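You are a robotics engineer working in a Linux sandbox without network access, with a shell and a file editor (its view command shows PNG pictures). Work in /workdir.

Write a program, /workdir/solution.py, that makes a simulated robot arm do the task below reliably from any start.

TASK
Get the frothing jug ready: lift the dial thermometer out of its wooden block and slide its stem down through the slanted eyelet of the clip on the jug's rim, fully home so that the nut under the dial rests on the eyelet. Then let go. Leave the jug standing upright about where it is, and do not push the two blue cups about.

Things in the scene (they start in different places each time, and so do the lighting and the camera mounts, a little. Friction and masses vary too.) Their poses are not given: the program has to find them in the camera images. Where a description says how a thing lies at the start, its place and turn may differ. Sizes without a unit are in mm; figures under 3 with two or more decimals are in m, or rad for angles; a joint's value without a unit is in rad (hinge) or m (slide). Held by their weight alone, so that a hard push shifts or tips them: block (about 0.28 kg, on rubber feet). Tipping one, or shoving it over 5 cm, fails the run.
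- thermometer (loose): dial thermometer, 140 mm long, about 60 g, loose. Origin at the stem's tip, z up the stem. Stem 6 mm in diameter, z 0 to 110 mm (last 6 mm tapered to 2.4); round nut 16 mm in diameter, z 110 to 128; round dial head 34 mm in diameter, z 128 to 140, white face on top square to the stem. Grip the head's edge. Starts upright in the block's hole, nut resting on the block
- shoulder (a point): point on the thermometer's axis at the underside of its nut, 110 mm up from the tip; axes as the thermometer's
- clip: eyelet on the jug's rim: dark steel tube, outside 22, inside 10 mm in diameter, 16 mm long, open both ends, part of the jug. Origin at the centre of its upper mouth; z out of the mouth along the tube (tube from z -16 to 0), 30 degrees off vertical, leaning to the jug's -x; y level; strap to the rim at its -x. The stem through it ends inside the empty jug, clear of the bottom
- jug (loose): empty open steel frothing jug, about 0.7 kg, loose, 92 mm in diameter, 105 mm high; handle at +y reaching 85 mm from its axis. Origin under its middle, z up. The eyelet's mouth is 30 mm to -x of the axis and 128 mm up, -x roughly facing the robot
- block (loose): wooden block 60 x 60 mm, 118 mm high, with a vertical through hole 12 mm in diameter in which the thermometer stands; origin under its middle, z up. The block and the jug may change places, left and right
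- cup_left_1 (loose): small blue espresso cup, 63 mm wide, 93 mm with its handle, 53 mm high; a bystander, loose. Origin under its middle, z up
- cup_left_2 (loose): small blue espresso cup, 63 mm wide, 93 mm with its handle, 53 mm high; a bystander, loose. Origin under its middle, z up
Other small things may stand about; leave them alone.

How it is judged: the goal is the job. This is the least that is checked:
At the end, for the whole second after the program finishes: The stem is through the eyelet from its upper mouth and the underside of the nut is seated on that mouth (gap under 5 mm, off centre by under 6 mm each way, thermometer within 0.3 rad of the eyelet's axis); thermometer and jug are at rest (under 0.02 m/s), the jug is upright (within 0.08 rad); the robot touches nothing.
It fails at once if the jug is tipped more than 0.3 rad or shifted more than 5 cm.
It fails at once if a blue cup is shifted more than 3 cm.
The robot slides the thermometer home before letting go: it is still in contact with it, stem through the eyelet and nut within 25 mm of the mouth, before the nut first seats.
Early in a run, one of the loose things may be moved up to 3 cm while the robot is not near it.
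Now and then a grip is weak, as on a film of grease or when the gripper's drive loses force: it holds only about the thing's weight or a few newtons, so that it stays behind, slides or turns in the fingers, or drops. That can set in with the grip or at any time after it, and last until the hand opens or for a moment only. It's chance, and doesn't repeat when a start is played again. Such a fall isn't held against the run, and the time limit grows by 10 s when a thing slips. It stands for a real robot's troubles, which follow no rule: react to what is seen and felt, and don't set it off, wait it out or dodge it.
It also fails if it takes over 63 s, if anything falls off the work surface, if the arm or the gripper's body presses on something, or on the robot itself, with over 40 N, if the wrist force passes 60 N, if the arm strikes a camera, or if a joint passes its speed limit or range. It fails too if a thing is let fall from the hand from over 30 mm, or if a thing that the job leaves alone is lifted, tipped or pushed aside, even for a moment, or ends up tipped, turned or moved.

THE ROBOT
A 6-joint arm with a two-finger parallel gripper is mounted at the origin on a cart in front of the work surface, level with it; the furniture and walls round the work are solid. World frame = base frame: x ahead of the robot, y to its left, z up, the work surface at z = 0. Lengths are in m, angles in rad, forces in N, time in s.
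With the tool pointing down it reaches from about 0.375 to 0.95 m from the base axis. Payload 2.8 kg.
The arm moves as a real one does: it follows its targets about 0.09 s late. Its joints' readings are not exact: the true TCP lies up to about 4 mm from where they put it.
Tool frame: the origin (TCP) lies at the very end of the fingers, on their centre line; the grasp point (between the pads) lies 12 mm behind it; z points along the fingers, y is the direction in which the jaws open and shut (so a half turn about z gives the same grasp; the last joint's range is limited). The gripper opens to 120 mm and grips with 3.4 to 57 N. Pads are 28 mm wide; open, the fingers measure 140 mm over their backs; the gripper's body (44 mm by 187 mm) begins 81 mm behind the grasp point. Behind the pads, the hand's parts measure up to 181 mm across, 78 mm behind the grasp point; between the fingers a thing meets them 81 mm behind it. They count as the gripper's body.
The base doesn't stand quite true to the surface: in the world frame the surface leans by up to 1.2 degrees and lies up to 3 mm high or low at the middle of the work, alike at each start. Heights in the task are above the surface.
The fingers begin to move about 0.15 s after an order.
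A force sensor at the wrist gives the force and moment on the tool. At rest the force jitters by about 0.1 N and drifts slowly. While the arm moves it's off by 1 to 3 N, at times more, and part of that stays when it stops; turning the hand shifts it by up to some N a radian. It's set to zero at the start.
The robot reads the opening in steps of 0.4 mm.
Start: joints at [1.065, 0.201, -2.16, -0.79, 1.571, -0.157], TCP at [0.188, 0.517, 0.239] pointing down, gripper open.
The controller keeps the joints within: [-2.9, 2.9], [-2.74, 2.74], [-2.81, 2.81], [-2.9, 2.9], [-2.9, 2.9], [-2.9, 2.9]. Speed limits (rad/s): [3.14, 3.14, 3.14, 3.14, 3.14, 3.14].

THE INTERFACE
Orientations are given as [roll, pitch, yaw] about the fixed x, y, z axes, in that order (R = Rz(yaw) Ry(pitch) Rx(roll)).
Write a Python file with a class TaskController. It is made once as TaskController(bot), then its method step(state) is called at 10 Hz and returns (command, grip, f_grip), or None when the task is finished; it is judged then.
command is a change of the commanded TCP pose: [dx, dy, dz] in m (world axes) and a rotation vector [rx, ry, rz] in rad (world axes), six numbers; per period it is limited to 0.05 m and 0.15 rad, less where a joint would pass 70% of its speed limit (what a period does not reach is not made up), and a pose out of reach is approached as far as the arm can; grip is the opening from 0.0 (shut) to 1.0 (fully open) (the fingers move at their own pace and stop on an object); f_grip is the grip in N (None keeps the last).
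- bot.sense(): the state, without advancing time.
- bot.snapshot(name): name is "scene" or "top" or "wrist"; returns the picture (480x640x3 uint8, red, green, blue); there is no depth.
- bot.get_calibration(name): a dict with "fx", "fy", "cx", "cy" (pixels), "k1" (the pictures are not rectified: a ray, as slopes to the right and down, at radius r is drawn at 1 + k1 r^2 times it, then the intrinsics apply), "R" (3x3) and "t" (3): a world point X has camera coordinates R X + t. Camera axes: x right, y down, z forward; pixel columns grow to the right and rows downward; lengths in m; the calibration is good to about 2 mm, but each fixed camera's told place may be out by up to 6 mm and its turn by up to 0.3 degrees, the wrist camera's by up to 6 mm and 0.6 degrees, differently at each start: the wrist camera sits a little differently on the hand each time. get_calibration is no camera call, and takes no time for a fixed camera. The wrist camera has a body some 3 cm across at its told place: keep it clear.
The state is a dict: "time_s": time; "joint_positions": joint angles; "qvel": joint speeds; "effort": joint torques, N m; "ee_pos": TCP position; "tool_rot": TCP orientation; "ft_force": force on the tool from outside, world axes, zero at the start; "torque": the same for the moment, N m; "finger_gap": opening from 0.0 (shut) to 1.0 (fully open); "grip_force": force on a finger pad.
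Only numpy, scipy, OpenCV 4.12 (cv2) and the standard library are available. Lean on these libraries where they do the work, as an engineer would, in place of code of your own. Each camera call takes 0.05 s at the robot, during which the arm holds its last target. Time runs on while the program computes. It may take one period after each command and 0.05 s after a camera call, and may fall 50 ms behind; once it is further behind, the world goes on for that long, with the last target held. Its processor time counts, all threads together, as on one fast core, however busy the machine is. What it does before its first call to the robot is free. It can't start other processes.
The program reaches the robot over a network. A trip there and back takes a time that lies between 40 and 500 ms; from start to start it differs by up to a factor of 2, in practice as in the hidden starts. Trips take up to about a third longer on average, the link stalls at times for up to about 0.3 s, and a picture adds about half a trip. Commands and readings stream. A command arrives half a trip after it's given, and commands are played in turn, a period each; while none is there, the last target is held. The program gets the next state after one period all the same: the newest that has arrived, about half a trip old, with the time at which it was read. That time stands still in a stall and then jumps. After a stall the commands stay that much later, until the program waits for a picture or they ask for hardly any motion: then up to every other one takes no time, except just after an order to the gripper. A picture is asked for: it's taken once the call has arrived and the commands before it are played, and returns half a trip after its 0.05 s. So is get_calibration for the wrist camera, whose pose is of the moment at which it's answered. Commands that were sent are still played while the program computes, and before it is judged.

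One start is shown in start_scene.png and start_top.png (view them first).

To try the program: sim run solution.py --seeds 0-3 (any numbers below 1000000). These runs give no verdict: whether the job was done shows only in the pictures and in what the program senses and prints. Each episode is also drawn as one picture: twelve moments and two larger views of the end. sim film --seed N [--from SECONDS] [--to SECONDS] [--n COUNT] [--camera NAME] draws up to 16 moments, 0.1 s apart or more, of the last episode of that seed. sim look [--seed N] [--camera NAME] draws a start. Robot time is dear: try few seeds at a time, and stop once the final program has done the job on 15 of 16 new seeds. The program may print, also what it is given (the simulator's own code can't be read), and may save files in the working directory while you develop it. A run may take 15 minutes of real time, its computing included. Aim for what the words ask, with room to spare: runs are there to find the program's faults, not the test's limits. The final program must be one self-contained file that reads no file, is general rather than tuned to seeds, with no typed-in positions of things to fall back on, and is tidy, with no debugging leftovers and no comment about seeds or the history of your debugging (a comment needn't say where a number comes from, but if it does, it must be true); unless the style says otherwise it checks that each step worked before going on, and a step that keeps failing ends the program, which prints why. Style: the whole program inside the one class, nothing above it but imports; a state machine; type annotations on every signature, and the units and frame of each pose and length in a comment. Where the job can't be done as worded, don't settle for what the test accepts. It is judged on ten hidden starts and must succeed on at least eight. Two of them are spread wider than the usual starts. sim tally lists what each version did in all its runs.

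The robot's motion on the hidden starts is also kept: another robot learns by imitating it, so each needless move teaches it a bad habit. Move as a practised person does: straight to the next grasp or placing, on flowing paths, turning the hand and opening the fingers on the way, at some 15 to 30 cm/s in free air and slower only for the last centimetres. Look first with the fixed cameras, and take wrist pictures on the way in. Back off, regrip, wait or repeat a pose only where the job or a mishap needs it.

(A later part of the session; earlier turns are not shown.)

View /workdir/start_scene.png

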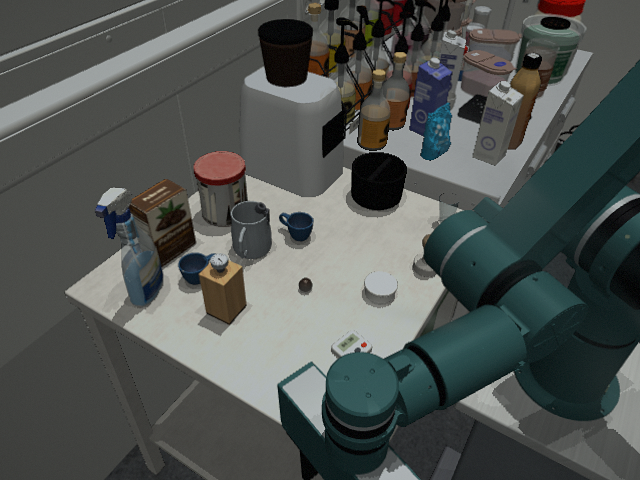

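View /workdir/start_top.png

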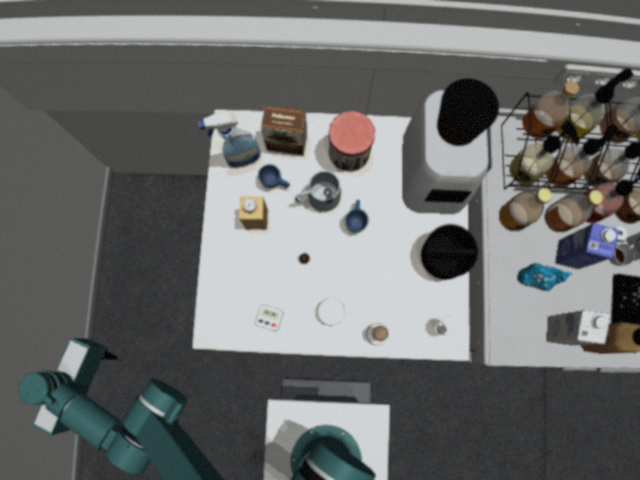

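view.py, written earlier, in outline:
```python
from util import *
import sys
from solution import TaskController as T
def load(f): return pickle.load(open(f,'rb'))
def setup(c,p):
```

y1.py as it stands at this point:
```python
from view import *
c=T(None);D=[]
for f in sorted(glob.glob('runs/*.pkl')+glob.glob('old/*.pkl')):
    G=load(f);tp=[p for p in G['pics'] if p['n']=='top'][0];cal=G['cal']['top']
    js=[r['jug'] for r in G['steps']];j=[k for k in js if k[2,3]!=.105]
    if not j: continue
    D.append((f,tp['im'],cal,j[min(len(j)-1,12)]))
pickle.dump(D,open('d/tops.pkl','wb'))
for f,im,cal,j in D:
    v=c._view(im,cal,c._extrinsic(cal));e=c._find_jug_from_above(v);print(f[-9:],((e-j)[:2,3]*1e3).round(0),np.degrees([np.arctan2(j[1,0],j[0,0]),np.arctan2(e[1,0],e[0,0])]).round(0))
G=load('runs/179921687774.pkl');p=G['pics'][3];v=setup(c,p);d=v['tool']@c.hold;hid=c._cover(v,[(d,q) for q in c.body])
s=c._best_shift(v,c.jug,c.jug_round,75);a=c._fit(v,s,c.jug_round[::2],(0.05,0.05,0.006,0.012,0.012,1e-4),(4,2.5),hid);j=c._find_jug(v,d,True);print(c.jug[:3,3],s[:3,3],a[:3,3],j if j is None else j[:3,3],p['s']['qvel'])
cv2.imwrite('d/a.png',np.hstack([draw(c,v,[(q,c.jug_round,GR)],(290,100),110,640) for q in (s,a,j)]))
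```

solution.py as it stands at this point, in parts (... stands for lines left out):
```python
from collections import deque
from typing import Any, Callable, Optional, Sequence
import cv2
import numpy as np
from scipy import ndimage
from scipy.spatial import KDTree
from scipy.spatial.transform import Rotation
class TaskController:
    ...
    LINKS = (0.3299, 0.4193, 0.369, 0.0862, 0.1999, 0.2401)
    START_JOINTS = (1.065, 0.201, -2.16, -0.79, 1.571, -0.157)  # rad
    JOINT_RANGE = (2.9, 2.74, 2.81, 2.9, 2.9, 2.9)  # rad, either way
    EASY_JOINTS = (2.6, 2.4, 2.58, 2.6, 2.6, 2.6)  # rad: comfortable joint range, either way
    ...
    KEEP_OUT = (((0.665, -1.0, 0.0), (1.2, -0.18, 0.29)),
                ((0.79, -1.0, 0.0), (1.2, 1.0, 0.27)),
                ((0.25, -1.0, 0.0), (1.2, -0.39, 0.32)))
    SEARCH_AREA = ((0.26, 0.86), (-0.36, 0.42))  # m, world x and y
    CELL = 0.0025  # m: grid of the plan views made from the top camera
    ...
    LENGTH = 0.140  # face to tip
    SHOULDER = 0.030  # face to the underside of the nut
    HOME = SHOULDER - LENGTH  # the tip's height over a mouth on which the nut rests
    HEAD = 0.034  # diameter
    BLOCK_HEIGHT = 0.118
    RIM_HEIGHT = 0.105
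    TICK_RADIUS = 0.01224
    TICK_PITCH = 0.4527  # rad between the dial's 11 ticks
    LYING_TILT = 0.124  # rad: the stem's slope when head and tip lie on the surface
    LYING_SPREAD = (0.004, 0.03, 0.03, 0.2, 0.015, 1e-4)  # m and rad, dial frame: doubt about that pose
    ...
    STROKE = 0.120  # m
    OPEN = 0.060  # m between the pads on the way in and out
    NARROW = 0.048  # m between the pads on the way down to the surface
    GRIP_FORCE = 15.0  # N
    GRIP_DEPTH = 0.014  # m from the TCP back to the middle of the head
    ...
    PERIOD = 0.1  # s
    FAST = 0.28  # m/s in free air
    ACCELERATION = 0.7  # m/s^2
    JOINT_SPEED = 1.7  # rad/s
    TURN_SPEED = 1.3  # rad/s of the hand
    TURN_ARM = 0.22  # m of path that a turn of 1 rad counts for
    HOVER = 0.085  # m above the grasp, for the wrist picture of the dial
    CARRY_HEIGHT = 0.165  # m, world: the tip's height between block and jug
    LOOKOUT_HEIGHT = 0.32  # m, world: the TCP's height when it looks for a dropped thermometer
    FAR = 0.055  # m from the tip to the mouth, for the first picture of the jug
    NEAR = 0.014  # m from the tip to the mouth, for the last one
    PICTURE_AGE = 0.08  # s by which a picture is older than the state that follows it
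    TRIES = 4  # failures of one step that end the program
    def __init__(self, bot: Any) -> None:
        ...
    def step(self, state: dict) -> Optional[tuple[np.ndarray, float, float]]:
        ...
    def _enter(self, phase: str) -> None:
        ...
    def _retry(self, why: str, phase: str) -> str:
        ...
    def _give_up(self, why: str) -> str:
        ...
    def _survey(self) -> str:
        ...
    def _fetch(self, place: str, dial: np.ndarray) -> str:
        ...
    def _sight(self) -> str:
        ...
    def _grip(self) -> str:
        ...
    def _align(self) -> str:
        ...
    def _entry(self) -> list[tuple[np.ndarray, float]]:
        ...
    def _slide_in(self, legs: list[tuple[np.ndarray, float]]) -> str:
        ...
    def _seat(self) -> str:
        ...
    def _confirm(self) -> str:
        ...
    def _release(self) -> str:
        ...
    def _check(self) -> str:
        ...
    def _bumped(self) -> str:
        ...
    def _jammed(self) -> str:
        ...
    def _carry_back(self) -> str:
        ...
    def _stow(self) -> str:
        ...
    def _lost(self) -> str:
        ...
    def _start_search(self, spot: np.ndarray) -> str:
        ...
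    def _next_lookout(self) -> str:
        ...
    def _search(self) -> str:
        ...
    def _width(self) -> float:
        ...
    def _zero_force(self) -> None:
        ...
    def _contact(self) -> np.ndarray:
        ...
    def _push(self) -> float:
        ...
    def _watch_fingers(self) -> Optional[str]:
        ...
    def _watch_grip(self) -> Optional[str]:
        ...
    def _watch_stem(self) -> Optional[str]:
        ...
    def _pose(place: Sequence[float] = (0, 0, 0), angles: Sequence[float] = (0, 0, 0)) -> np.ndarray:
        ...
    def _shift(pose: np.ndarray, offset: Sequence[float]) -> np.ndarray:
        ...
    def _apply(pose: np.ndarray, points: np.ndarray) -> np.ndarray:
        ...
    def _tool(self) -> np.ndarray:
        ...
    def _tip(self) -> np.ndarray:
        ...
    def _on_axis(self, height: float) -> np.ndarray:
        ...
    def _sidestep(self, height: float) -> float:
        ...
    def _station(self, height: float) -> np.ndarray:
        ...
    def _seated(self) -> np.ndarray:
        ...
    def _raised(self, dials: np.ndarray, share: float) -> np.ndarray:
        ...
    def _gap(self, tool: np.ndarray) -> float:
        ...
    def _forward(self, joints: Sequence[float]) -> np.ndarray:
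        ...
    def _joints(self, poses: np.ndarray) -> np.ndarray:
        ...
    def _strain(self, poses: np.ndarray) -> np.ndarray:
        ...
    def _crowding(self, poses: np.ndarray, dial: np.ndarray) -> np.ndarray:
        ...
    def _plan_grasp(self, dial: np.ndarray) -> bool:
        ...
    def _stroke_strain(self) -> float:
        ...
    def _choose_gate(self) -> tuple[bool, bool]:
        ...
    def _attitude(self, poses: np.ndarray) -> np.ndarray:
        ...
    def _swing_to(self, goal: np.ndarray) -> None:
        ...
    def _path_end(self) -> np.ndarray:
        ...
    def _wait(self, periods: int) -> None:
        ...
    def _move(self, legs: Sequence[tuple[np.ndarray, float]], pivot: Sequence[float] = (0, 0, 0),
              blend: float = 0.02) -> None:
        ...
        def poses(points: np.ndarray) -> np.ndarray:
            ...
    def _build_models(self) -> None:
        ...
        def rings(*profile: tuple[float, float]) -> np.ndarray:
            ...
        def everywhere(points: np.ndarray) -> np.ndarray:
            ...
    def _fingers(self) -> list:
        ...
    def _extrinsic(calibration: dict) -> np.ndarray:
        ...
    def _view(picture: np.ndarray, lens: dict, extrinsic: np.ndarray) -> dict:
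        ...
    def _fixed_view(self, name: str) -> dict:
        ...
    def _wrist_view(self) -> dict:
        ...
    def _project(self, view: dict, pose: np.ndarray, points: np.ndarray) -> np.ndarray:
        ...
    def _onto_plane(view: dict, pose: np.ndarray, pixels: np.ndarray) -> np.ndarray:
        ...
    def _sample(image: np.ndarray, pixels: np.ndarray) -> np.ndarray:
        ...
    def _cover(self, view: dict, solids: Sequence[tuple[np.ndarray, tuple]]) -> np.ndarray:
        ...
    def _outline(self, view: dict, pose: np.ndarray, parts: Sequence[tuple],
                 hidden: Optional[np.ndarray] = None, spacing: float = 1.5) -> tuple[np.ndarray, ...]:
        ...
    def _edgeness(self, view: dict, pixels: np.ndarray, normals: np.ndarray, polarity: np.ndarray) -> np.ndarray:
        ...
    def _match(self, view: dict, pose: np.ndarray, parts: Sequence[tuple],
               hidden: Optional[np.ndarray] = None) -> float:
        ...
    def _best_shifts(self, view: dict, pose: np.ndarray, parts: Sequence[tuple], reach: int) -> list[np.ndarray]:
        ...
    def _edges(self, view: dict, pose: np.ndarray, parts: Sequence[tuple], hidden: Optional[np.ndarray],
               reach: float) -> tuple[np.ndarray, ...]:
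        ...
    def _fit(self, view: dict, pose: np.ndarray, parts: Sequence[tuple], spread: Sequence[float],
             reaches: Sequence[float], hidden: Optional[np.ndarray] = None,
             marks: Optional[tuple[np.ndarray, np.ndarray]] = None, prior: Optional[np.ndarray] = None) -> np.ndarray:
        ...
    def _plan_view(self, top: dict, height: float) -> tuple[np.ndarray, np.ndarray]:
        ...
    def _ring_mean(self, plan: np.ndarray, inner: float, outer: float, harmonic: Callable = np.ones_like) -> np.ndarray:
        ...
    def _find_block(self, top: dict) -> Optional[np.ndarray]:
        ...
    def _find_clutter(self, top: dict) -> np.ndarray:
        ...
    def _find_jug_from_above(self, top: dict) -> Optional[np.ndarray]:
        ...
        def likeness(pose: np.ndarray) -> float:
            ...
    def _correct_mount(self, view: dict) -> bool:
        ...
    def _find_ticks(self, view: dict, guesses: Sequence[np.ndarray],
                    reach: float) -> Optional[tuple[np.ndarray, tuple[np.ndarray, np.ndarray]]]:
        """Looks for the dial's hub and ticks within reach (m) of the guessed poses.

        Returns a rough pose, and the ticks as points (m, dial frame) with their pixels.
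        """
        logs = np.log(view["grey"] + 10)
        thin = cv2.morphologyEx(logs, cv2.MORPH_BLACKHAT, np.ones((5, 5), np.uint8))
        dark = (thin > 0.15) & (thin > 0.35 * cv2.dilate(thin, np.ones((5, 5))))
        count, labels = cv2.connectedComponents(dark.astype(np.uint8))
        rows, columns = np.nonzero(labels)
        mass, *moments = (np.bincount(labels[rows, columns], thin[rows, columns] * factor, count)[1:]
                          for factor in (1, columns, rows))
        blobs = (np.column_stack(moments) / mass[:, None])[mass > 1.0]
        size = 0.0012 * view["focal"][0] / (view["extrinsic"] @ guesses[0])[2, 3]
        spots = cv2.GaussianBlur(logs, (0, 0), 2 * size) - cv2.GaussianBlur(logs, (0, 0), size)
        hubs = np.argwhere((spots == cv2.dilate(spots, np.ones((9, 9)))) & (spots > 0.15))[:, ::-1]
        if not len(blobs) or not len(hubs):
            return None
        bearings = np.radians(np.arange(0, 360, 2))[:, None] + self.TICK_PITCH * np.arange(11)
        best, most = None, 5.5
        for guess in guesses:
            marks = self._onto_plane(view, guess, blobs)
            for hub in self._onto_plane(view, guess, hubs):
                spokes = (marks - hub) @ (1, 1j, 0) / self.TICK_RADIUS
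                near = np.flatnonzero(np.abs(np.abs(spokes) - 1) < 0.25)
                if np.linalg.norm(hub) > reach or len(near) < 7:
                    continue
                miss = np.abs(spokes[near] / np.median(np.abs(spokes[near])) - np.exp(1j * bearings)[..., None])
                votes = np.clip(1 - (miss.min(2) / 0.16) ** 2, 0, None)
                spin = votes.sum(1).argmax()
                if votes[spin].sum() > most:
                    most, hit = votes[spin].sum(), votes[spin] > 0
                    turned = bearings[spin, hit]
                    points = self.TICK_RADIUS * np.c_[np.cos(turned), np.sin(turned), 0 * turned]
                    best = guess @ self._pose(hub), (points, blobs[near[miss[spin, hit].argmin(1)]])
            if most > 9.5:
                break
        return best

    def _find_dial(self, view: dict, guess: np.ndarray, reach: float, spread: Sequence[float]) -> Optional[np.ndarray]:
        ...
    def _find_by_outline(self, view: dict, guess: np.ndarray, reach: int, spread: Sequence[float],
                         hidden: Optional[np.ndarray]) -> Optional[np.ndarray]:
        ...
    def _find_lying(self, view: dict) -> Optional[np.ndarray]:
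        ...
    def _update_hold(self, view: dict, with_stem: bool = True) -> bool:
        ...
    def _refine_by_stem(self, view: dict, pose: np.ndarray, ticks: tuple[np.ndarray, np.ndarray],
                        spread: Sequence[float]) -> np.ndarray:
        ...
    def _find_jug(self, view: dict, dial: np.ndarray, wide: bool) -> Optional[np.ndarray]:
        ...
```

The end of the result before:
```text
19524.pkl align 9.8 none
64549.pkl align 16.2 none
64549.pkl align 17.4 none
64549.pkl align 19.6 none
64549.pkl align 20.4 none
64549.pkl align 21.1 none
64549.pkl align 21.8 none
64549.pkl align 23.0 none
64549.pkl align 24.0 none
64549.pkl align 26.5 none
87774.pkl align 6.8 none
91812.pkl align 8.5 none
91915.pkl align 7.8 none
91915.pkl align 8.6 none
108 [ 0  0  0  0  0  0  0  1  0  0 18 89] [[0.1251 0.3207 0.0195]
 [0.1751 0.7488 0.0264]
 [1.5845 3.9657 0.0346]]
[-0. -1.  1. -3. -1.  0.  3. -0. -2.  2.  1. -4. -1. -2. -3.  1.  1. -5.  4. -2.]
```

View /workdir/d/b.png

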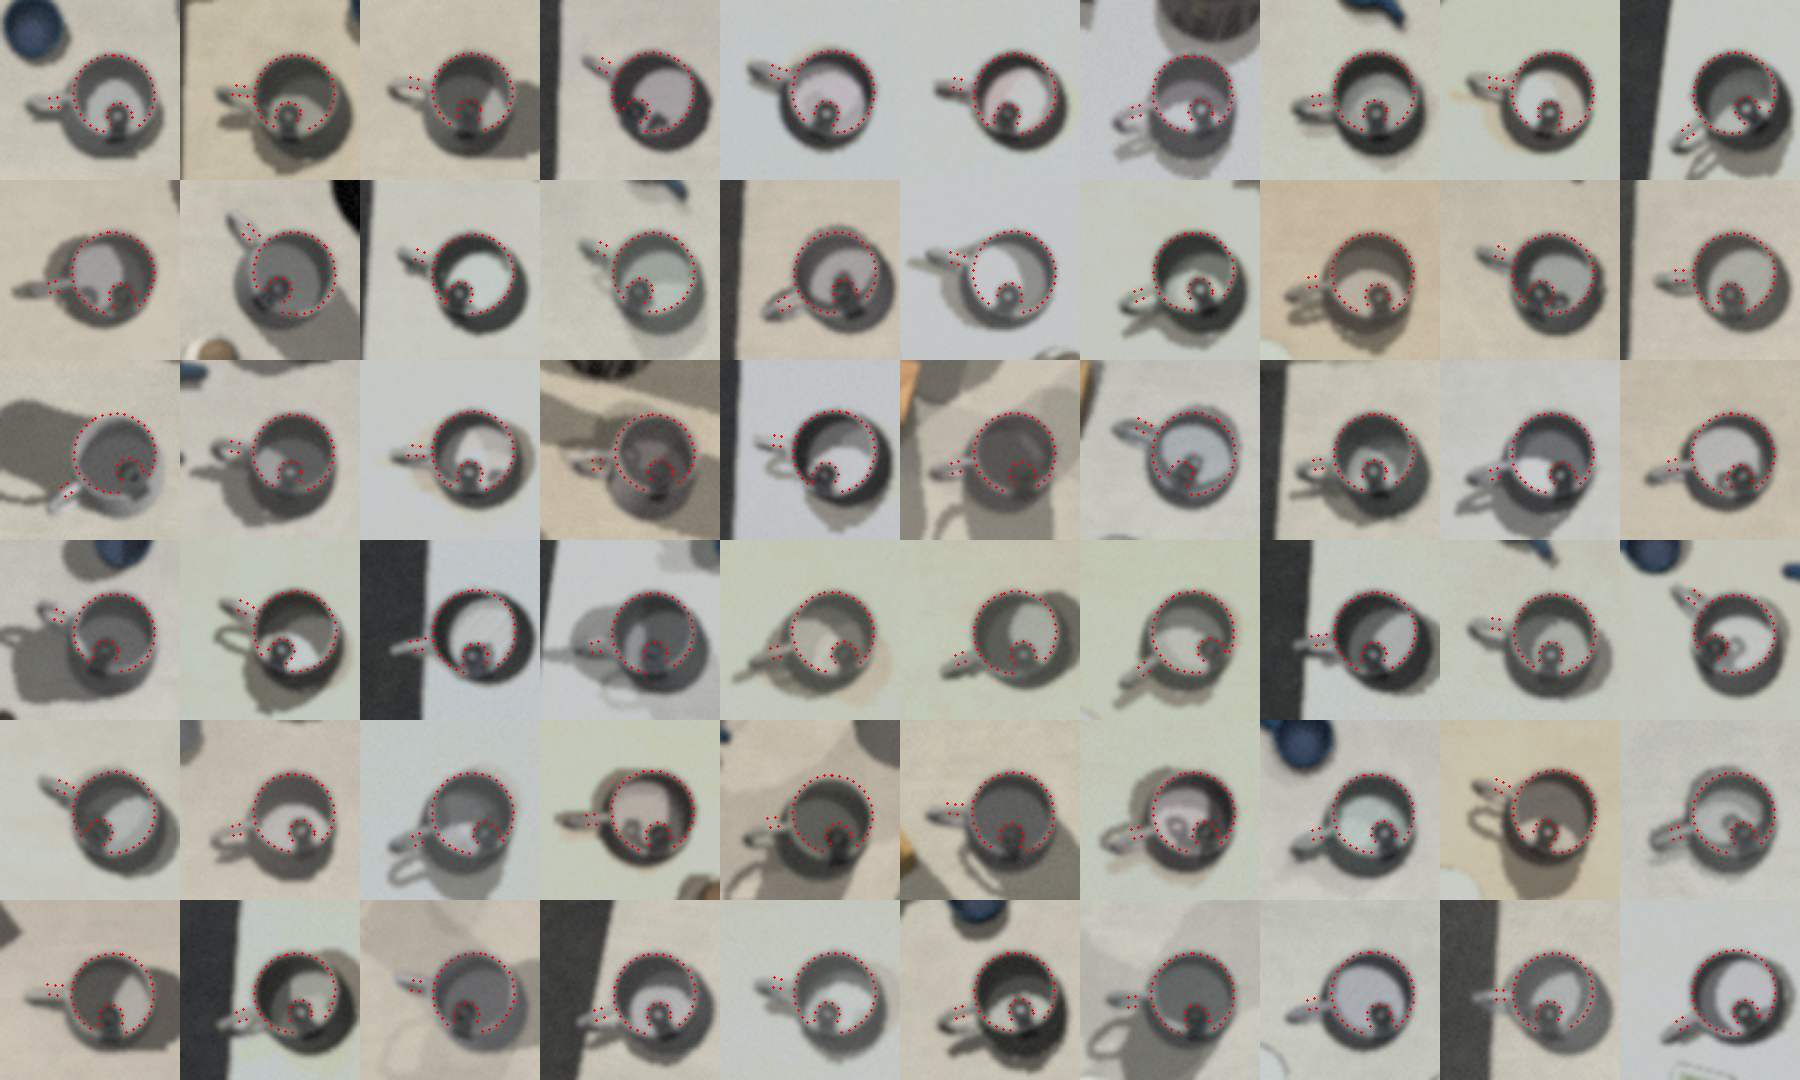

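```bash
cd /workdir; sed -i 's/best, most = None, 5.5/best, most = None, 7.0/' solution.py; OMP_NUM_THREADS=1 python3 - <<'E'
from view import *
import time
c=T(None);rng=np.random.default_rng(0);n=bad=miss=0;ts=[]
for f in sorted(glob.glob('runs/*.pkl')+glob.glob('old/*.pkl')):
    A=[p for p in load(f)['pics'] if p['phase']=='align']
    if '19524' in f:
        v=setup(c,A[1]);print('swing',c._update_hold(v),c.hold[:3,2:].T,c._choose_gate())
    if not A: continue
    v=setup(c,A[0]);c._update_hold(v);d=v['tool']@c.hold;j=c._find_jug(v,d,True)
    if j is None: print(f,'none');continue
    for k in range(8):
        a=rng.uniform(0,6.28);c.jug=c._pose((*(j[:2,3]+rng.uniform(0,.042)*np.array([np.cos(a),np.sin(a)])),.105),(0,0,np.arctan2(j[1,0],j[0,0])+rng.uniform(-.4,.4)));t=time.time();e=c._find_jug(v,d,True);ts.append(time.time()-t);n+=1
        if e is None: miss+=1;print(f,'miss')
        elif np.linalg.norm(((e-j)@c.eyelet)[:3,3])>.002: bad+=1;print(f,'off',((e-j)@c.eyelet)[:3,3]*1e3)
print(n,miss,bad,np.percentile(ts,[50,100]))
E
sed -n 1,560p solution.py; awk 'length>120{print FILENAME": "FNR}' solution.py; python3 -m pyflakes solution.py
```

```text
old/179921593960.pkl miss
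swing True [[ 0.1463  0.0031 -0.9892]
 [ 0.0026  0.0007 -0.0167]] (np.False_, np.False_)
192 1 0 [0.073  0.2609]
from collections import deque
from typing import Any, Callable, Optional, Sequence

import cv2
import numpy as np
from scipy import ndimage
from scipy.spatial import KDTree
from scipy.spatial.transform import Rotation


class TaskController:
    """Takes the thermometer from its block and slides it home in the eyelet on the jug.

    Lengths are in m, angles in rad, forces in N, times in s and image positions in pixels.
    A pose is a 4x4 matrix, given in the world frame unless a comment says otherwise.
    Dial frame: origin in the middle of the thermometer's face, z up its stem.
    Rim frame: the jug's own axes, with the origin in the middle of its rim.
    A view is a picture with its calibration; "extrinsic" takes world points to camera points.
    """

    # Arm: shoulder height, upper arm, forearm, side offset, wrist link, wrist to TCP (m).
    LINKS = (0.3299, 0.4193, 0.369, 0.0862, 0.1999, 0.2401)
    START_JOINTS = (1.065, 0.201, -2.16, -0.79, 1.571, -0.157)  # rad
    JOINT_RANGE = (2.9, 2.74, 2.81, 2.9, 2.9, 2.9)  # rad, either way
    EASY_JOINTS = (2.6, 2.4, 2.58, 2.6, 2.6, 2.6)  # rad: comfortable joint range, either way
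    # Airspace of the fixed equipment round the work: (low corner, high corner), m, world.
    KEEP_OUT = (((0.665, -1.0, 0.0), (1.2, -0.18, 0.29)),
                ((0.79, -1.0, 0.0), (1.2, 1.0, 0.27)),
                ((0.25, -1.0, 0.0), (1.2, -0.39, 0.32)))
    SEARCH_AREA = ((0.26, 0.86), (-0.36, 0.42))  # m, world x and y
    CELL = 0.0025  # m: grid of the plan views made from the top camera

    # Things (m).
    LENGTH = 0.140  # face to tip
    SHOULDER = 0.030  # face to the underside of the nut
    HOME = SHOULDER - LENGTH  # the tip's height over a mouth on which the nut rests
    HEAD = 0.034  # diameter
    BLOCK_HEIGHT = 0.118
    RIM_HEIGHT = 0.105
    TICK_RADIUS = 0.01224
    TICK_PITCH = 0.4527  # rad between the dial's 11 ticks
    LYING_TILT = 0.124  # rad: the stem's slope when head and tip lie on the surface
    LYING_SPREAD = (0.004, 0.03, 0.03, 0.2, 0.015, 1e-4)  # m and rad, dial frame: doubt about that pose

    # Gripper.
    STROKE = 0.120  # m
    OPEN = 0.060  # m between the pads on the way in and out
    NARROW = 0.048  # m between the pads on the way down to the surface
    GRIP_FORCE = 15.0  # N
    GRIP_DEPTH = 0.014  # m from the TCP back to the middle of the head

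    # Motion.
    PERIOD = 0.1  # s
    FAST = 0.28  # m/s in free air
    ACCELERATION = 0.7  # m/s^2
    JOINT_SPEED = 1.7  # rad/s
    TURN_SPEED = 1.3  # rad/s of the hand
    TURN_ARM = 0.22  # m of path that a turn of 1 rad counts for
    HOVER = 0.085  # m above the grasp, for the wrist picture of the dial
    CARRY_HEIGHT = 0.165  # m, world: the tip's height between block and jug
    LOOKOUT_HEIGHT = 0.32  # m, world: the TCP's height when it looks for a dropped thermometer
    FAR = 0.055  # m from the tip to the mouth, for the first picture of the jug
    NEAR = 0.014  # m from the tip to the mouth, for the last one
    PICTURE_AGE = 0.08  # s by which a picture is older than the state that follows it
    TRIES = 4  # failures of one step that end the program

    def __init__(self, bot: Any) -> None:
        self._build_models()
        self.bot = bot
        self.state: dict = {}
        self.phase = "survey"
        self.phases: dict[str, Callable[[], str]] = {
            "survey": self._survey, "sight": self._sight, "grip": self._grip, "align": self._align,
            "seat": self._seat, "confirm": self._confirm, "release": self._release, "check": self._check,
            "bumped": self._bumped, "jammed": self._jammed, "stow": self._stow, "lost": self._lost,
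            "search": self._search}
        self.entered = 0.0  # s: when the phase began
        self.failures: dict[str, int] = {}

        self.target = self._forward(self.START_JOINTS)  # commanded pose of the TCP
        self.path: deque = deque()  # TCP poses still to be commanded, one per period
        self.guard: Optional[Callable[[], Optional[str]]] = None  # may break off the path
        self.overreached = False  # whether a path since the last picture left the joints' range
        self.opening = self.STROKE  # m
        self.pinched = 0  # periods for which the closing fingers have been on the head
        self.forces: deque = deque(maxlen=9)  # N, world: the sensor's last readings out of contact

        self.lens: dict = {}  # the wrist camera's calibration
        self.mount = np.eye(4)  # takes tool points to wrist camera points
        self.clutter = np.zeros((0, 2))  # m, world x and y: spots of the surface that things stand on
        self.lookouts: deque = deque()  # m, world x and y: from where to look for a dropped thermometer

        self.place = "block"  # where the thermometer is or is being put: block, eyelet or surface
        self.dial = np.eye(4)  # pose of the thermometer where it is to be picked up
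        self.stand = np.eye(4)  # pose of the thermometer in its block
        self.hold = np.eye(4)  # pose of the thermometer in the tool frame
        self.jug = np.eye(4)  # pose of the rim frame
        self.gate = np.eye(4)  # pose of the tip, with the dial frame's axes, as it enters a hole
        self.looks = 0  # pictures of the jug since the thermometer was brought to it
        self.swings = 0  # times that the thermometer has turned in this grip

    def step(self, state: dict) -> Optional[tuple[np.ndarray, float, float]]:
        """Plays the current path; when it is over or broken off, runs the current phase."""
        self.state = state
        if self.path and self.guard and (alarm := self.guard()):
            self.path.clear()
            self._enter(alarm)
        while not self.path:
            if self.phase == "end":
                return None
            self.guard = None
            self._enter(self.phases[self.phase]())
        pose = self.path.popleft()
        turn = Rotation.from_matrix(pose[:3, :3] @ self.target[:3, :3].T).as_rotvec()
        command = np.r_[pose[:3, 3] - self.target[:3, 3], turn]
        self.target = pose
        return command, self.opening / self.STROKE, self.GRIP_FORCE

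    def _enter(self, phase: str) -> None:
        if phase != self.phase:
            self.phase, self.entered = phase, self.state["time_s"]

    def _retry(self, why: str, phase: str) -> str:
        """Counts a failure and returns the phase to go on with, or ends the program."""
        self.failures[why] = self.failures.get(why, 0) + 1
        if self.failures[why] >= self.TRIES:
            return self._give_up(why)
        print(f"{self.state['time_s']:.1f} s: {why}.")
        return phase

    def _give_up(self, why: str) -> str:
        print(f"Giving up: {why}.")
        self.path.clear()
        return "end"

    # ------------------------------------------------------------------ phases of the job

    def _survey(self) -> str:
        """Finds the block and the jug from above and sets off for the thermometer."""
        self.lens = self.bot.get_calibration("wrist")
        self.state = self.bot.sense()
        self.mount = self._extrinsic(self.lens) @ self._tool()
        if not self._correct_mount(self._wrist_view()):
            self._wait(2)
            return self._retry("the fingers are not clear in the wrist picture", "survey")
        top = self._fixed_view("top")
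        block, jug = self._find_block(top), self._find_jug_from_above(top)
        if block is None or jug is None:
            self._wait(2)
            return self._retry("the block or the jug is not in the top picture", "survey")
        self.jug, self.clutter = jug, self._find_clutter(top)
        self.stand = self._pose((*block, self.BLOCK_HEIGHT + self.SHOULDER))
        return self._fetch("block", self.stand)

    def _fetch(self, place: str, dial: np.ndarray) -> str:
        """Sets off for the hover pose over the thermometer, opening the fingers on the way."""
        self.place, self.opening = place, self.NARROW if place == "surface" else self.OPEN
        if not self._plan_grasp(dial):
            return self._give_up("the hand cannot get at the thermometer where it lies")
        self._swing_to(self._raised(self.dial, 1.0))
        self._wait(1)
        return "sight"

    def _sight(self) -> str:
        """Measures the thermometer from the hover pose and goes down round its head."""
        view = self._wrist_view()
        if self.place == "surface":
            dial = self._find_by_outline(view, self.dial, 40, self.LYING_SPREAD, self._cover(view, []))
        else:
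            dial = self._find_dial(view, self.dial, 0.06, (0.05, 0.05, 0.004, 0.015, 0.015, 0.1))
        if dial is None:
            return self._retry("the thermometer is not under the hand", self._start_search(self.dial[:2, 3]))
        self.dial = dial if self.place == "surface" else self._shift(self.dial, (dial - self.dial)[:3, 3])
        if self.place == "block":
            if self._strain(self._raised(self.dial[None], 0.0))[0] > 3.0:
                self._plan_grasp(self.dial)
            self.stand = self.dial
        fast, slow = (0.15, 0.04) if self.place == "surface" else (0.2, 0.08)
        self._move([(self._raised(self.dial, 0.5), fast), (self._raised(self.dial, 0.25), fast),
                    (self._raised(self.dial, 0.0), slow)])
        self._wait(1)
        self._zero_force()
        self.guard, self.pinched = self._watch_fingers, 0
        return "grip"

    def _grip(self) -> str:
        """Closes on the head; once it is held firmly, takes the thermometer on its way."""
        if self.opening:
            self.opening, self.entered = 0.0, self.state["time_s"]
        on_head = abs(self._width() - self.HEAD) < 0.004
        self.pinched += on_head
        if not on_head or self.state["grip_force"] < 0.6 * self.GRIP_FORCE:
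            if self.pinched > 4 or self._width() < 0.02 or self.state["time_s"] - self.entered > 2.5:
                return "lost"
            self._wait(1)
            return "grip"
        self.swings = 0
        if self.place == "eyelet":
            self.gate = self.dial @ self._pose((0, 0, -self.SHOULDER))
            return self._slide_in([(self._on_axis(self.HOME + 0.035), 0.08)])
        if self.place == "surface":
            start = self._raised(self.dial, 1.0)
        else:  # the elbow's friction drags the rising hand inward, so it is aimed a little outward
            outward = self.target[:2, 3] / np.hypot(*self.target[:2, 3])
            start = self._shift(self.target, (*(0.003 * outward), 0.02))
        rise = self.CARRY_HEIGHT - self._apply(start, self._tip())[2]
        self.place, self.looks = "eyelet", 0
        self._choose_gate()
        self._move([(start, 0.2), (self._shift(start, (0, 0, rise)), 0.2), (self._station(self.FAR), self.FAST)],
                   pivot=self._tip(), blend=0.033)
        self._wait(1)
        self.guard = self._watch_grip
        return "align"

    def _align(self) -> str:
        """Measures tip and eyelet in one picture; closes in, and when in line slides the stem in."""
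        view = self._wrist_view()
        if self._watch_grip():
            return "lost"
        before = self.hold
        seen = self._update_hold(view)
        jug = self._find_jug(view, view["tool"] @ self.hold, wide=self.looks == 0)
        if not seen or jug is None:
            self.looks = 0
            self._move([(self._shift(self.target, self.target[:3, :3] @ (0.012, 0, -0.025)), self.FAST)])
            self._wait(1)
            return self._retry("the stem or the eyelet is not clear in the wrist picture", "align")
        self.jug, self.looks = jug, self.looks + 1
        self.swings += before[:3, 2] @ self.hold[:3, 2] < np.cos(0.12)
        in_line, in_reach = self._choose_gate()
        if self.swings > 1 or not in_reach or self.hold[2, 3] > -0.004:
            return self._retry("the thermometer cannot be slid home as it is held", self._carry_back())
        if self.looks > 5:
            return self._give_up("the tip does not come into line with the eyelet")
        station = self._station(self.NEAR)
        if in_line and np.linalg.norm((station - self.target)[:3, 3]) < 0.007:
            run_up = [(self._on_axis(self.NEAR), 0.08)] if self._sidestep(self.NEAR) else []
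            return self._slide_in(run_up + self._entry())
        self._move([(self._shift(station, 0.018 * self.gate[:3, 2]), 0.2), (station, 0.08)], pivot=self._tip())
        self._wait(2)
        self.guard = self._watch_grip
        return "align"

    def _entry(self) -> list[tuple[np.ndarray, float]]:
        """Legs that take the tip slowly through the mouth."""
        return [(self._on_axis(0.007), 0.05), (self._on_axis(0.003), 0.04), (self._on_axis(-0.012), 0.035)]

    def _slide_in(self, legs: list[tuple[np.ndarray, float]]) -> str:
        """Runs through the given legs and then along the stem, until the nut is about home."""
        self._move(legs + [(self._on_axis(self.HOME + 0.012), 0.12), (self._on_axis(self.HOME + 0.004), 0.04),
                           (self._on_axis(self.HOME), 0.015)], pivot=self._tip())
        self._zero_force()
        self.guard = self._watch_stem
        return "seat"

    def _seat(self) -> str:
        """Creeps on, never far ahead of the measured pose, until the nut is felt to touch."""
        gap, aim = self._gap(self._tool()), self._gap(self.target)
        if alarm := self._watch_stem():
            return alarm
        if (gap < 0.004 and self._push() > 2.0) or gap < -0.004:
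            return "confirm"
        self.path.append(self._shift(self.target, -np.clip(aim - gap + 0.001, 0, 0.0005) * self.gate[:3, 2]))
        return "seat"

    def _confirm(self) -> str:
        """Before letting go, looks whether the thermometer has really gone home with the hand."""
        view = self._wrist_view()
        self._update_hold(view, with_stem=False)
        dial = np.linalg.inv(self.gate) @ view["tool"] @ self.hold  # gate frame
        nut = self._apply(dial, np.array([0, 0, -self.SHOULDER]))
        if dial[2, 2] < np.cos(0.22) or np.hypot(*nut[:2]) > 0.008:
            return "jammed"
        if nut[2] > 0.003 and self._push() < 4.0:
            self._move([(self._shift(self.target, -nut[2] * self.gate[:3, 2]), 0.02)])
            self.guard = self._watch_stem
            return self._retry("the nut is not home yet", "seat")
        return "release"

    def _release(self) -> str:
        """Opens the fingers and, once they are clear, draws the hand back."""
        self.opening = self.OPEN
        if self._width() < self.HEAD + 0.008:
            if self.state["time_s"] - self.entered > 3.0:
                return self._give_up("the fingers do not open")
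            self._wait(1)
            return "release"
        if self.place == "block":
            return self._fetch("block", self.stand)
        self._move([(self._shift(self.target, 0.06 * self.gate[:3, 2]), 0.2)])
        self._wait(1)
        return "check"

    def _check(self) -> str:
        """Looks whether the thermometer rests in the eyelet."""
        view = self._wrist_view()
        spread = (0.01, 0.01, 0.01, 0.1, 0.1, 0.1)
        dial = self._find_dial(view, self._seated(), 0.02, spread)
        if dial is None:
            dial = self._find_by_outline(view, self._seated(), 20, spread, self._cover(view, []))
        if dial is not None:
            jug = self._find_jug(view, dial, wide=False)
            self.jug = self.jug if jug is None else jug
            dial = np.linalg.inv(self.jug @ self.eyelet) @ dial  # clip frame
            nut = self._apply(dial, np.array([0, 0, -self.SHOULDER]))
            if np.hypot(*nut[:2]) < 0.007 and nut[2] < 0.004 and dial[2, 2] > np.cos(0.28):
                print("The thermometer rests in the eyelet.")
                return "end"
        return self._retry("the thermometer does not rest in the eyelet", self._start_search(self.jug[:2, 3]))

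    # ------------------------------------------------------------------ phases after a mishap

    def _bumped(self) -> str:
        """Goes back up for another look after the fingers met something on the way down."""
        self._move([(self._raised(self.dial, 1.0), 0.2)])
        self._wait(1)
        return self._retry("the fingers met something on the way to the head", "sight")

    def _jammed(self) -> str:
        """Draws the stem back out after it met resistance or went astray."""
        phase = self._retry("the stem did not go in", "stow" if self.place == "block" else "align")
        rise = self.NEAR + 0.02 - self.HOME - self._gap(self.target)
        sidestep = self._sidestep(self.FAR) if self.place == "eyelet" else 0.0
        out = self._shift(self.target, rise * self.gate[:3, 2])
        self._move([(out, 0.12), (self._shift(out, sidestep * self.gate[:3, 0]), 0.12)], blend=0.005)
        self._wait(1)
        self.guard, self.looks = self._watch_grip, 0
        return phase

    def _carry_back(self) -> str:
        """Takes the thermometer back over its block, where it can be stood up for a new grip."""
        self.place, self.gate = "block", self.stand @ self._pose((0, 0, -self.SHOULDER))
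        rise = max(self.CARRY_HEIGHT - self._apply(self.target, self._tip())[2], 0.005)
        self._move([(self._shift(self.target, (0, 0, rise)), 0.2),
                    (self._on_axis(self.CARRY_HEIGHT - self.BLOCK_HEIGHT), 0.2), (self._on_axis(self.NEAR), 0.1)],
                   pivot=self._tip())
        self._wait(2)
        self.guard = self._watch_grip
        return "stow"

    def _stow(self) -> str:
        """Measures the thermometer in the hand anew and lowers it into the block's hole."""
        view = self._wrist_view()
        if self._watch_grip():
            return "lost"
        self._update_hold(view)
        held = self.target @ self.hold
        if held[2, 2] < np.cos(0.035):
            self.gate[:3, :3] = self.stand[:3, :3]
            self._move([(self._on_axis(self.NEAR), 0.1)], pivot=self._tip())
            self._wait(2)
            return self._retry("the stem is not upright over the block", "stow")
        self.gate[:3, :3] = held[:3, :3]
        return self._slide_in([(self._on_axis(self.NEAR - 0.003), 0.05)] + self._entry())

    def _lost(self) -> str:
        """The hand is empty: goes for the thermometer where it must have stayed, or looks for it."""
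        tip = self._apply(self._tool(), self._tip())
        mouth = self._apply(np.linalg.inv(self.jug @ self.eyelet), tip)  # clip frame
        self.opening = self.OPEN
        if self._width() > 0.01:
            self._wait(3)
            self._move([(self._shift(self.target, -0.03 * self.target[:3, 2]), 0.15)])
        if np.hypot(*(tip - self.stand[:3, 3])[:2]) < 0.012:
            phase = self._fetch("block", self.stand)
        elif np.hypot(*mouth[:2]) < 0.012 and mouth[2] < 0:
            phase = self._fetch("eyelet", self._seated())
        else:
            phase = self._start_search(self.state["ee_pos"][:2])
        return self._retry("the thermometer is not firmly in the hand", phase)

    def _start_search(self, spot: np.ndarray) -> str:
        """Plans lookouts over and round a spot (m, world x and y) and sets off for the first."""
        offsets = np.array([(0.02, 0), (0.14, 0), (-0.04, 0.16), (-0.04, -0.16)])
        self.lookouts = deque(np.clip(spot + offsets, (0.42, -0.2), (0.72, 0.3)))
        return self._next_lookout()

    def _next_lookout(self) -> str:
        if not self.lookouts:
            return self._give_up("the thermometer is nowhere to be seen where it can be picked up")
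        self.opening = self.STROKE
        self._swing_to(self._pose((*self.lookouts.popleft(), self.LOOKOUT_HEIGHT), (np.pi, 0, 0)))
        self._wait(1)
        return "search"

    def _search(self) -> str:
        """Looks down for the thermometer: in the block, in the eyelet or lying on the surface."""
        view = self._wrist_view()
        for place, pose, reach in (("block", self.stand, 0.06), ("eyelet", self._seated(), 0.015)):
            dial = self._find_dial(view, pose, reach, (0.05, 0.05, 0.005, 0.1, 0.1, 0.1))
            if dial is not None and dial[:3, 2] @ pose[:3, 2] > np.cos(0.25):
                return self._fetch(place, self._shift(pose, (dial - pose)[:3, 3]))
        dial = self._find_lying(view)
        return self._next_lookout() if dial is None else self._fetch("surface", dial)

    # ------------------------------------------------------------------ touch

    def _width(self) -> float:
        """Opening (m) of the fingers."""
        return self.state["finger_gap"] * self.STROKE

    def _zero_force(self) -> None:
        self.forces.clear()
        self.forces.append(self.state["ft_force"])

    def _contact(self) -> np.ndarray:
        """Force (N, world) on the hand since it was last free."""
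        return self.state["ft_force"] - np.median(self.forces, axis=0)

    def _push(self) -> float:
        """Force (N) that pushes the hand back out along the stem."""
        return float(self._contact() @ self.gate[:3, 2])

    def _watch_fingers(self) -> Optional[str]:
        if np.linalg.norm(self._contact()) > 6.0:
            return "bumped"
        self.forces.append(self.state["ft_force"])
        return None

    def _watch_grip(self) -> Optional[str]:
        return "lost" if self._width() < 0.008 else None

    def _watch_stem(self) -> Optional[str]:
        gap = self._gap(self._tool())
        if gap > 0.005:
            if np.linalg.norm(self._contact()) > 5.5:
                return "jammed"
            self.forces.append(self.state["ft_force"])
        elif self._push() > 4.0 and self._gap(self.target) < 0.005:
            return "confirm"
        return self._watch_grip()

    # ------------------------------------------------------------------ geometry

    @staticmethod
    def _pose(place: Sequence[float] = (0, 0, 0), angles: Sequence[float] = (0, 0, 0)) -> np.ndarray:
        """Pose from a position (m) and roll, pitch, yaw (rad)."""
        pose = np.eye(4)
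        pose[:3, :3], pose[:3, 3] = Rotation.from_euler("xyz", angles).as_matrix(), place
        return pose

    @staticmethod
    def _shift(pose: np.ndarray, offset: Sequence[float]) -> np.ndarray:
        """The pose moved by an offset (m) in the frame that the pose is given in."""
        moved = pose.copy()
        moved[:3, 3] += offset
        return moved

    @staticmethod
    def _apply(pose: np.ndarray, points: np.ndarray) -> np.ndarray:
        return points @ pose[:3, :3].T + pose[:3, 3]

    def _tool(self) -> np.ndarray:
        """Measured pose of the TCP."""
        return self._pose(self.state["ee_pos"], self.state["tool_rot"])

    def _tip(self) -> np.ndarray:
        """Position (m) of the stem's tip in the tool frame."""
        return self._apply(self.hold, np.array([0, 0, -self.LENGTH]))

    def _on_axis(self, height: float) -> np.ndarray:
        """TCP pose that has the stem on the gate's axis, its tip a height (m) above the mouth."""
        return self.gate @ self._pose((0, 0, height + self.LENGTH)) @ np.linalg.inv(self.hold)

    def _sidestep(self, height: float) -> float:
        """Way (m) along the gate's x axis by which the hand must leave the axis to see enough of the jug."""
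        steps = np.arange(0, 0.1, 0.01)
        mouths = self._apply(self.mount @ self.hold, np.array([(-step, 0, -self.LENGTH - height) for step in steps]))
        rows = self.lens["cy"] + self.lens["fy"] * mouths[:, 1] / mouths[:, 2]
        return steps[np.argmax(np.r_[rows[:-1], np.inf] > (70 if height <= self.NEAR else 115))]

    def _station(self, height: float) -> np.ndarray:
        """TCP pose from which to take a picture, with the tip a height (m) above the mouth."""
        return self._shift(self._on_axis(height), self._sidestep(height) * self.gate[:3, 0])

    def _seated(self) -> np.ndarray:
        """Pose of the thermometer when it is home in the eyelet."""
        return self.jug @ self.eyelet @ self._pose((0, 0, self.SHOULDER))

    def _raised(self, dials: np.ndarray, share: float) -> np.ndarray:
        """TCP poses on the way between the grasp (share 0) and the hover pose (1), for dial poses.

        The way runs along the stem, or for a lying thermometer on an arc round its tip.
        """
        way = self._pose((0, 0, share * self.HOVER))
        if self.place == "surface":
            way = (self._pose((share * 0.045, 0, -self.LENGTH), (0, share * 0.65, 0))
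                   @ self._pose((0, 0, self.LENGTH)))
        return dials @ way @ np.linalg.inv(self.hold)

    def _gap(self, tool: np.ndarray) -> float:
        """Height (m) of the nut above the mouth, along the gate's axis, at a TCP pose."""
        return (np.linalg.inv(self.gate) @ tool @ self.hold)[2, 3] - self.SHOULDER

    def _forward(self, joints: Sequence[float]) -> np.ndarray:
        """TCP pose for joint angles (rad)."""
        shoulder, upper, fore, side, link, hand = self.LINKS
        q1, q2, q3, q4, q5, q6 = joints
        return np.linalg.multi_dot([
            self._pose((0, 0, shoulder), (0, q2, q1)), self._pose((0, side, upper), (0, -q3, 0)),
            self._pose((0, 0, fore), (0, q4, 0)), self._pose((0, 0, link), (0, np.pi / 2, q5 - np.pi / 2)),
            self._pose((0, 0, hand), (0, 0, q6 + np.pi))])

    def _joints(self, poses: np.ndarray) -> np.ndarray:
        """Joint angles (rad) for a stack of TCP poses; out of reach, the elbow is straight or folded."""
        shoulder, upper, fore, side, link, hand = self.LINKS
        wrist = poses[:, :3, 3] - hand * poses[:, :3, 2]
        radius = np.hypot(wrist[:, 0], wrist[:, 1])
        q1 = np.arctan2(wrist[:, 1], wrist[:, 0]) - np.arcsin(side / radius)
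        turn = Rotation.from_euler("z", -q1[:, None]).as_matrix() @ poses[:, :3, :3]
        pitch = np.arctan2(-turn[:, 2, 2], turn[:, 0, 2])
        q5 = np.arccos(-turn[:, 1, 2])
        q6 = np.arctan2(-turn[:, 1, 0], -turn[:, 1, 1])
        out = np.sqrt(radius ** 2 - side ** 2) - link * np.sin(pitch)
        up = wrist[:, 2] - shoulder - link * np.cos(pitch)
        bend = np.arccos(np.clip((out ** 2 + up ** 2 - upper ** 2 - fore ** 2) / (2 * upper * fore), -1, 1))
        q2 = np.arctan2(out, up) - np.arctan2(fore * np.sin(bend), upper + fore * np.cos(bend))
        return np.c_[q1, q2, -bend, pitch - q2 - bend, q5, q6]

    # ------------------------------------------------------------------ planning and motion

    def _strain(self, poses: np.ndarray) -> np.ndarray:
        """Cost of each TCP pose in a stack, for being near joint limits, the surface or fixed equipment."""
        joints = self._joints(poses)
        cost = (np.clip(np.abs(joints) - self.EASY_JOINTS, 0, None) ** 2).sum(1) / 0.1 ** 2
        cost += np.clip(0.7 + joints[:, 2], 0, None) ** 2 / 0.15 ** 2
        shoulder, upper, fore = self.LINKS[:3]
        forearm_end = shoulder + upper * np.cos(joints[:, 1]) + fore * np.cos(joints[:, 1] - joints[:, 2])
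        cost += np.clip(0.17 - forearm_end, 0, None) ** 2 / 0.015 ** 2
        points = self.hand @ poses[:, :3, :3].transpose(0, 2, 1) + poses[:, None, :3, 3]
        for low, high in self.KEEP_OUT:
            outside = np.maximum(low - points, points - high)
            distance = np.linalg.norm(np.clip(outside, 0, None), axis=2) + np.minimum(outside.max(2), 0)
            cost += np.clip(0.03 - distance.min(1), 0, None) ** 2 / 0.008 ** 2
        return cost

    def _crowding(self, poses: np.ndarray, dial: np.ndarray) -> np.ndarray:
        """Cost of each TCP pose in a stack, for being near loose things or the surface under a lying dial."""
        fingers = np.array([(x, side * (self.NARROW / 2 + y), z) for side in (-1, 1) for x in (-0.0135, 0.0135)
                            for y in (0, 0.01) for z in (0, -0.03, -0.06)])
        points = np.r_[fingers, self.hand] @ poses[:, :3, :3].transpose(0, 2, 1) + poses[:, None, :3, 3]
        handle = self._apply(self.jug, np.array([0, 0.065, 0]))
        room = points[..., 2] - (dial[2, 3] - self.HEAD / 2) + 0.007
        for centre, radius, height in ((self.jug[:2, 3], 0.046, 0.135), (handle[:2], 0.02, 0.1),
                                       (self.stand[:2, 3], 0.046, self.BLOCK_HEIGHT)):
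            room = np.minimum(room, np.maximum(np.linalg.norm(points[..., :2] - centre, axis=2) - radius,
                                               points[..., 2] - height))
        to_clutter = KDTree(self.clutter).query(points[..., :2], distance_upper_bound=0.02)[0]
        room = np.minimum(room, np.maximum(to_clutter, points[..., 2] - 0.07).clip(0, None))
        return np.clip(0.01 - room.min(1), 0, None) ** 2 / 0.002 ** 2

    def _plan_grasp(self, dial: np.ndarray) -> bool:
        """Chooses the hand's turn about the stem and its slant to it; tells whether any will do.

        The pads are flat, so the hand may slant about the jaws' axis. That takes over part of the
        eyelet's lean, and keeps the elbow within its range when the jug stands near the robot.
        """
        lying = self.place == "surface"
        spins = np.arange(-0.3, 0.31, 0.1) if lying else np.arange(-np.pi, np.pi, 0.1)
        dials = np.array([dial @ self._pose(angles=(0, 0, spin)) for spin in spins])
solution.py: 947
solution.py: 1035
```

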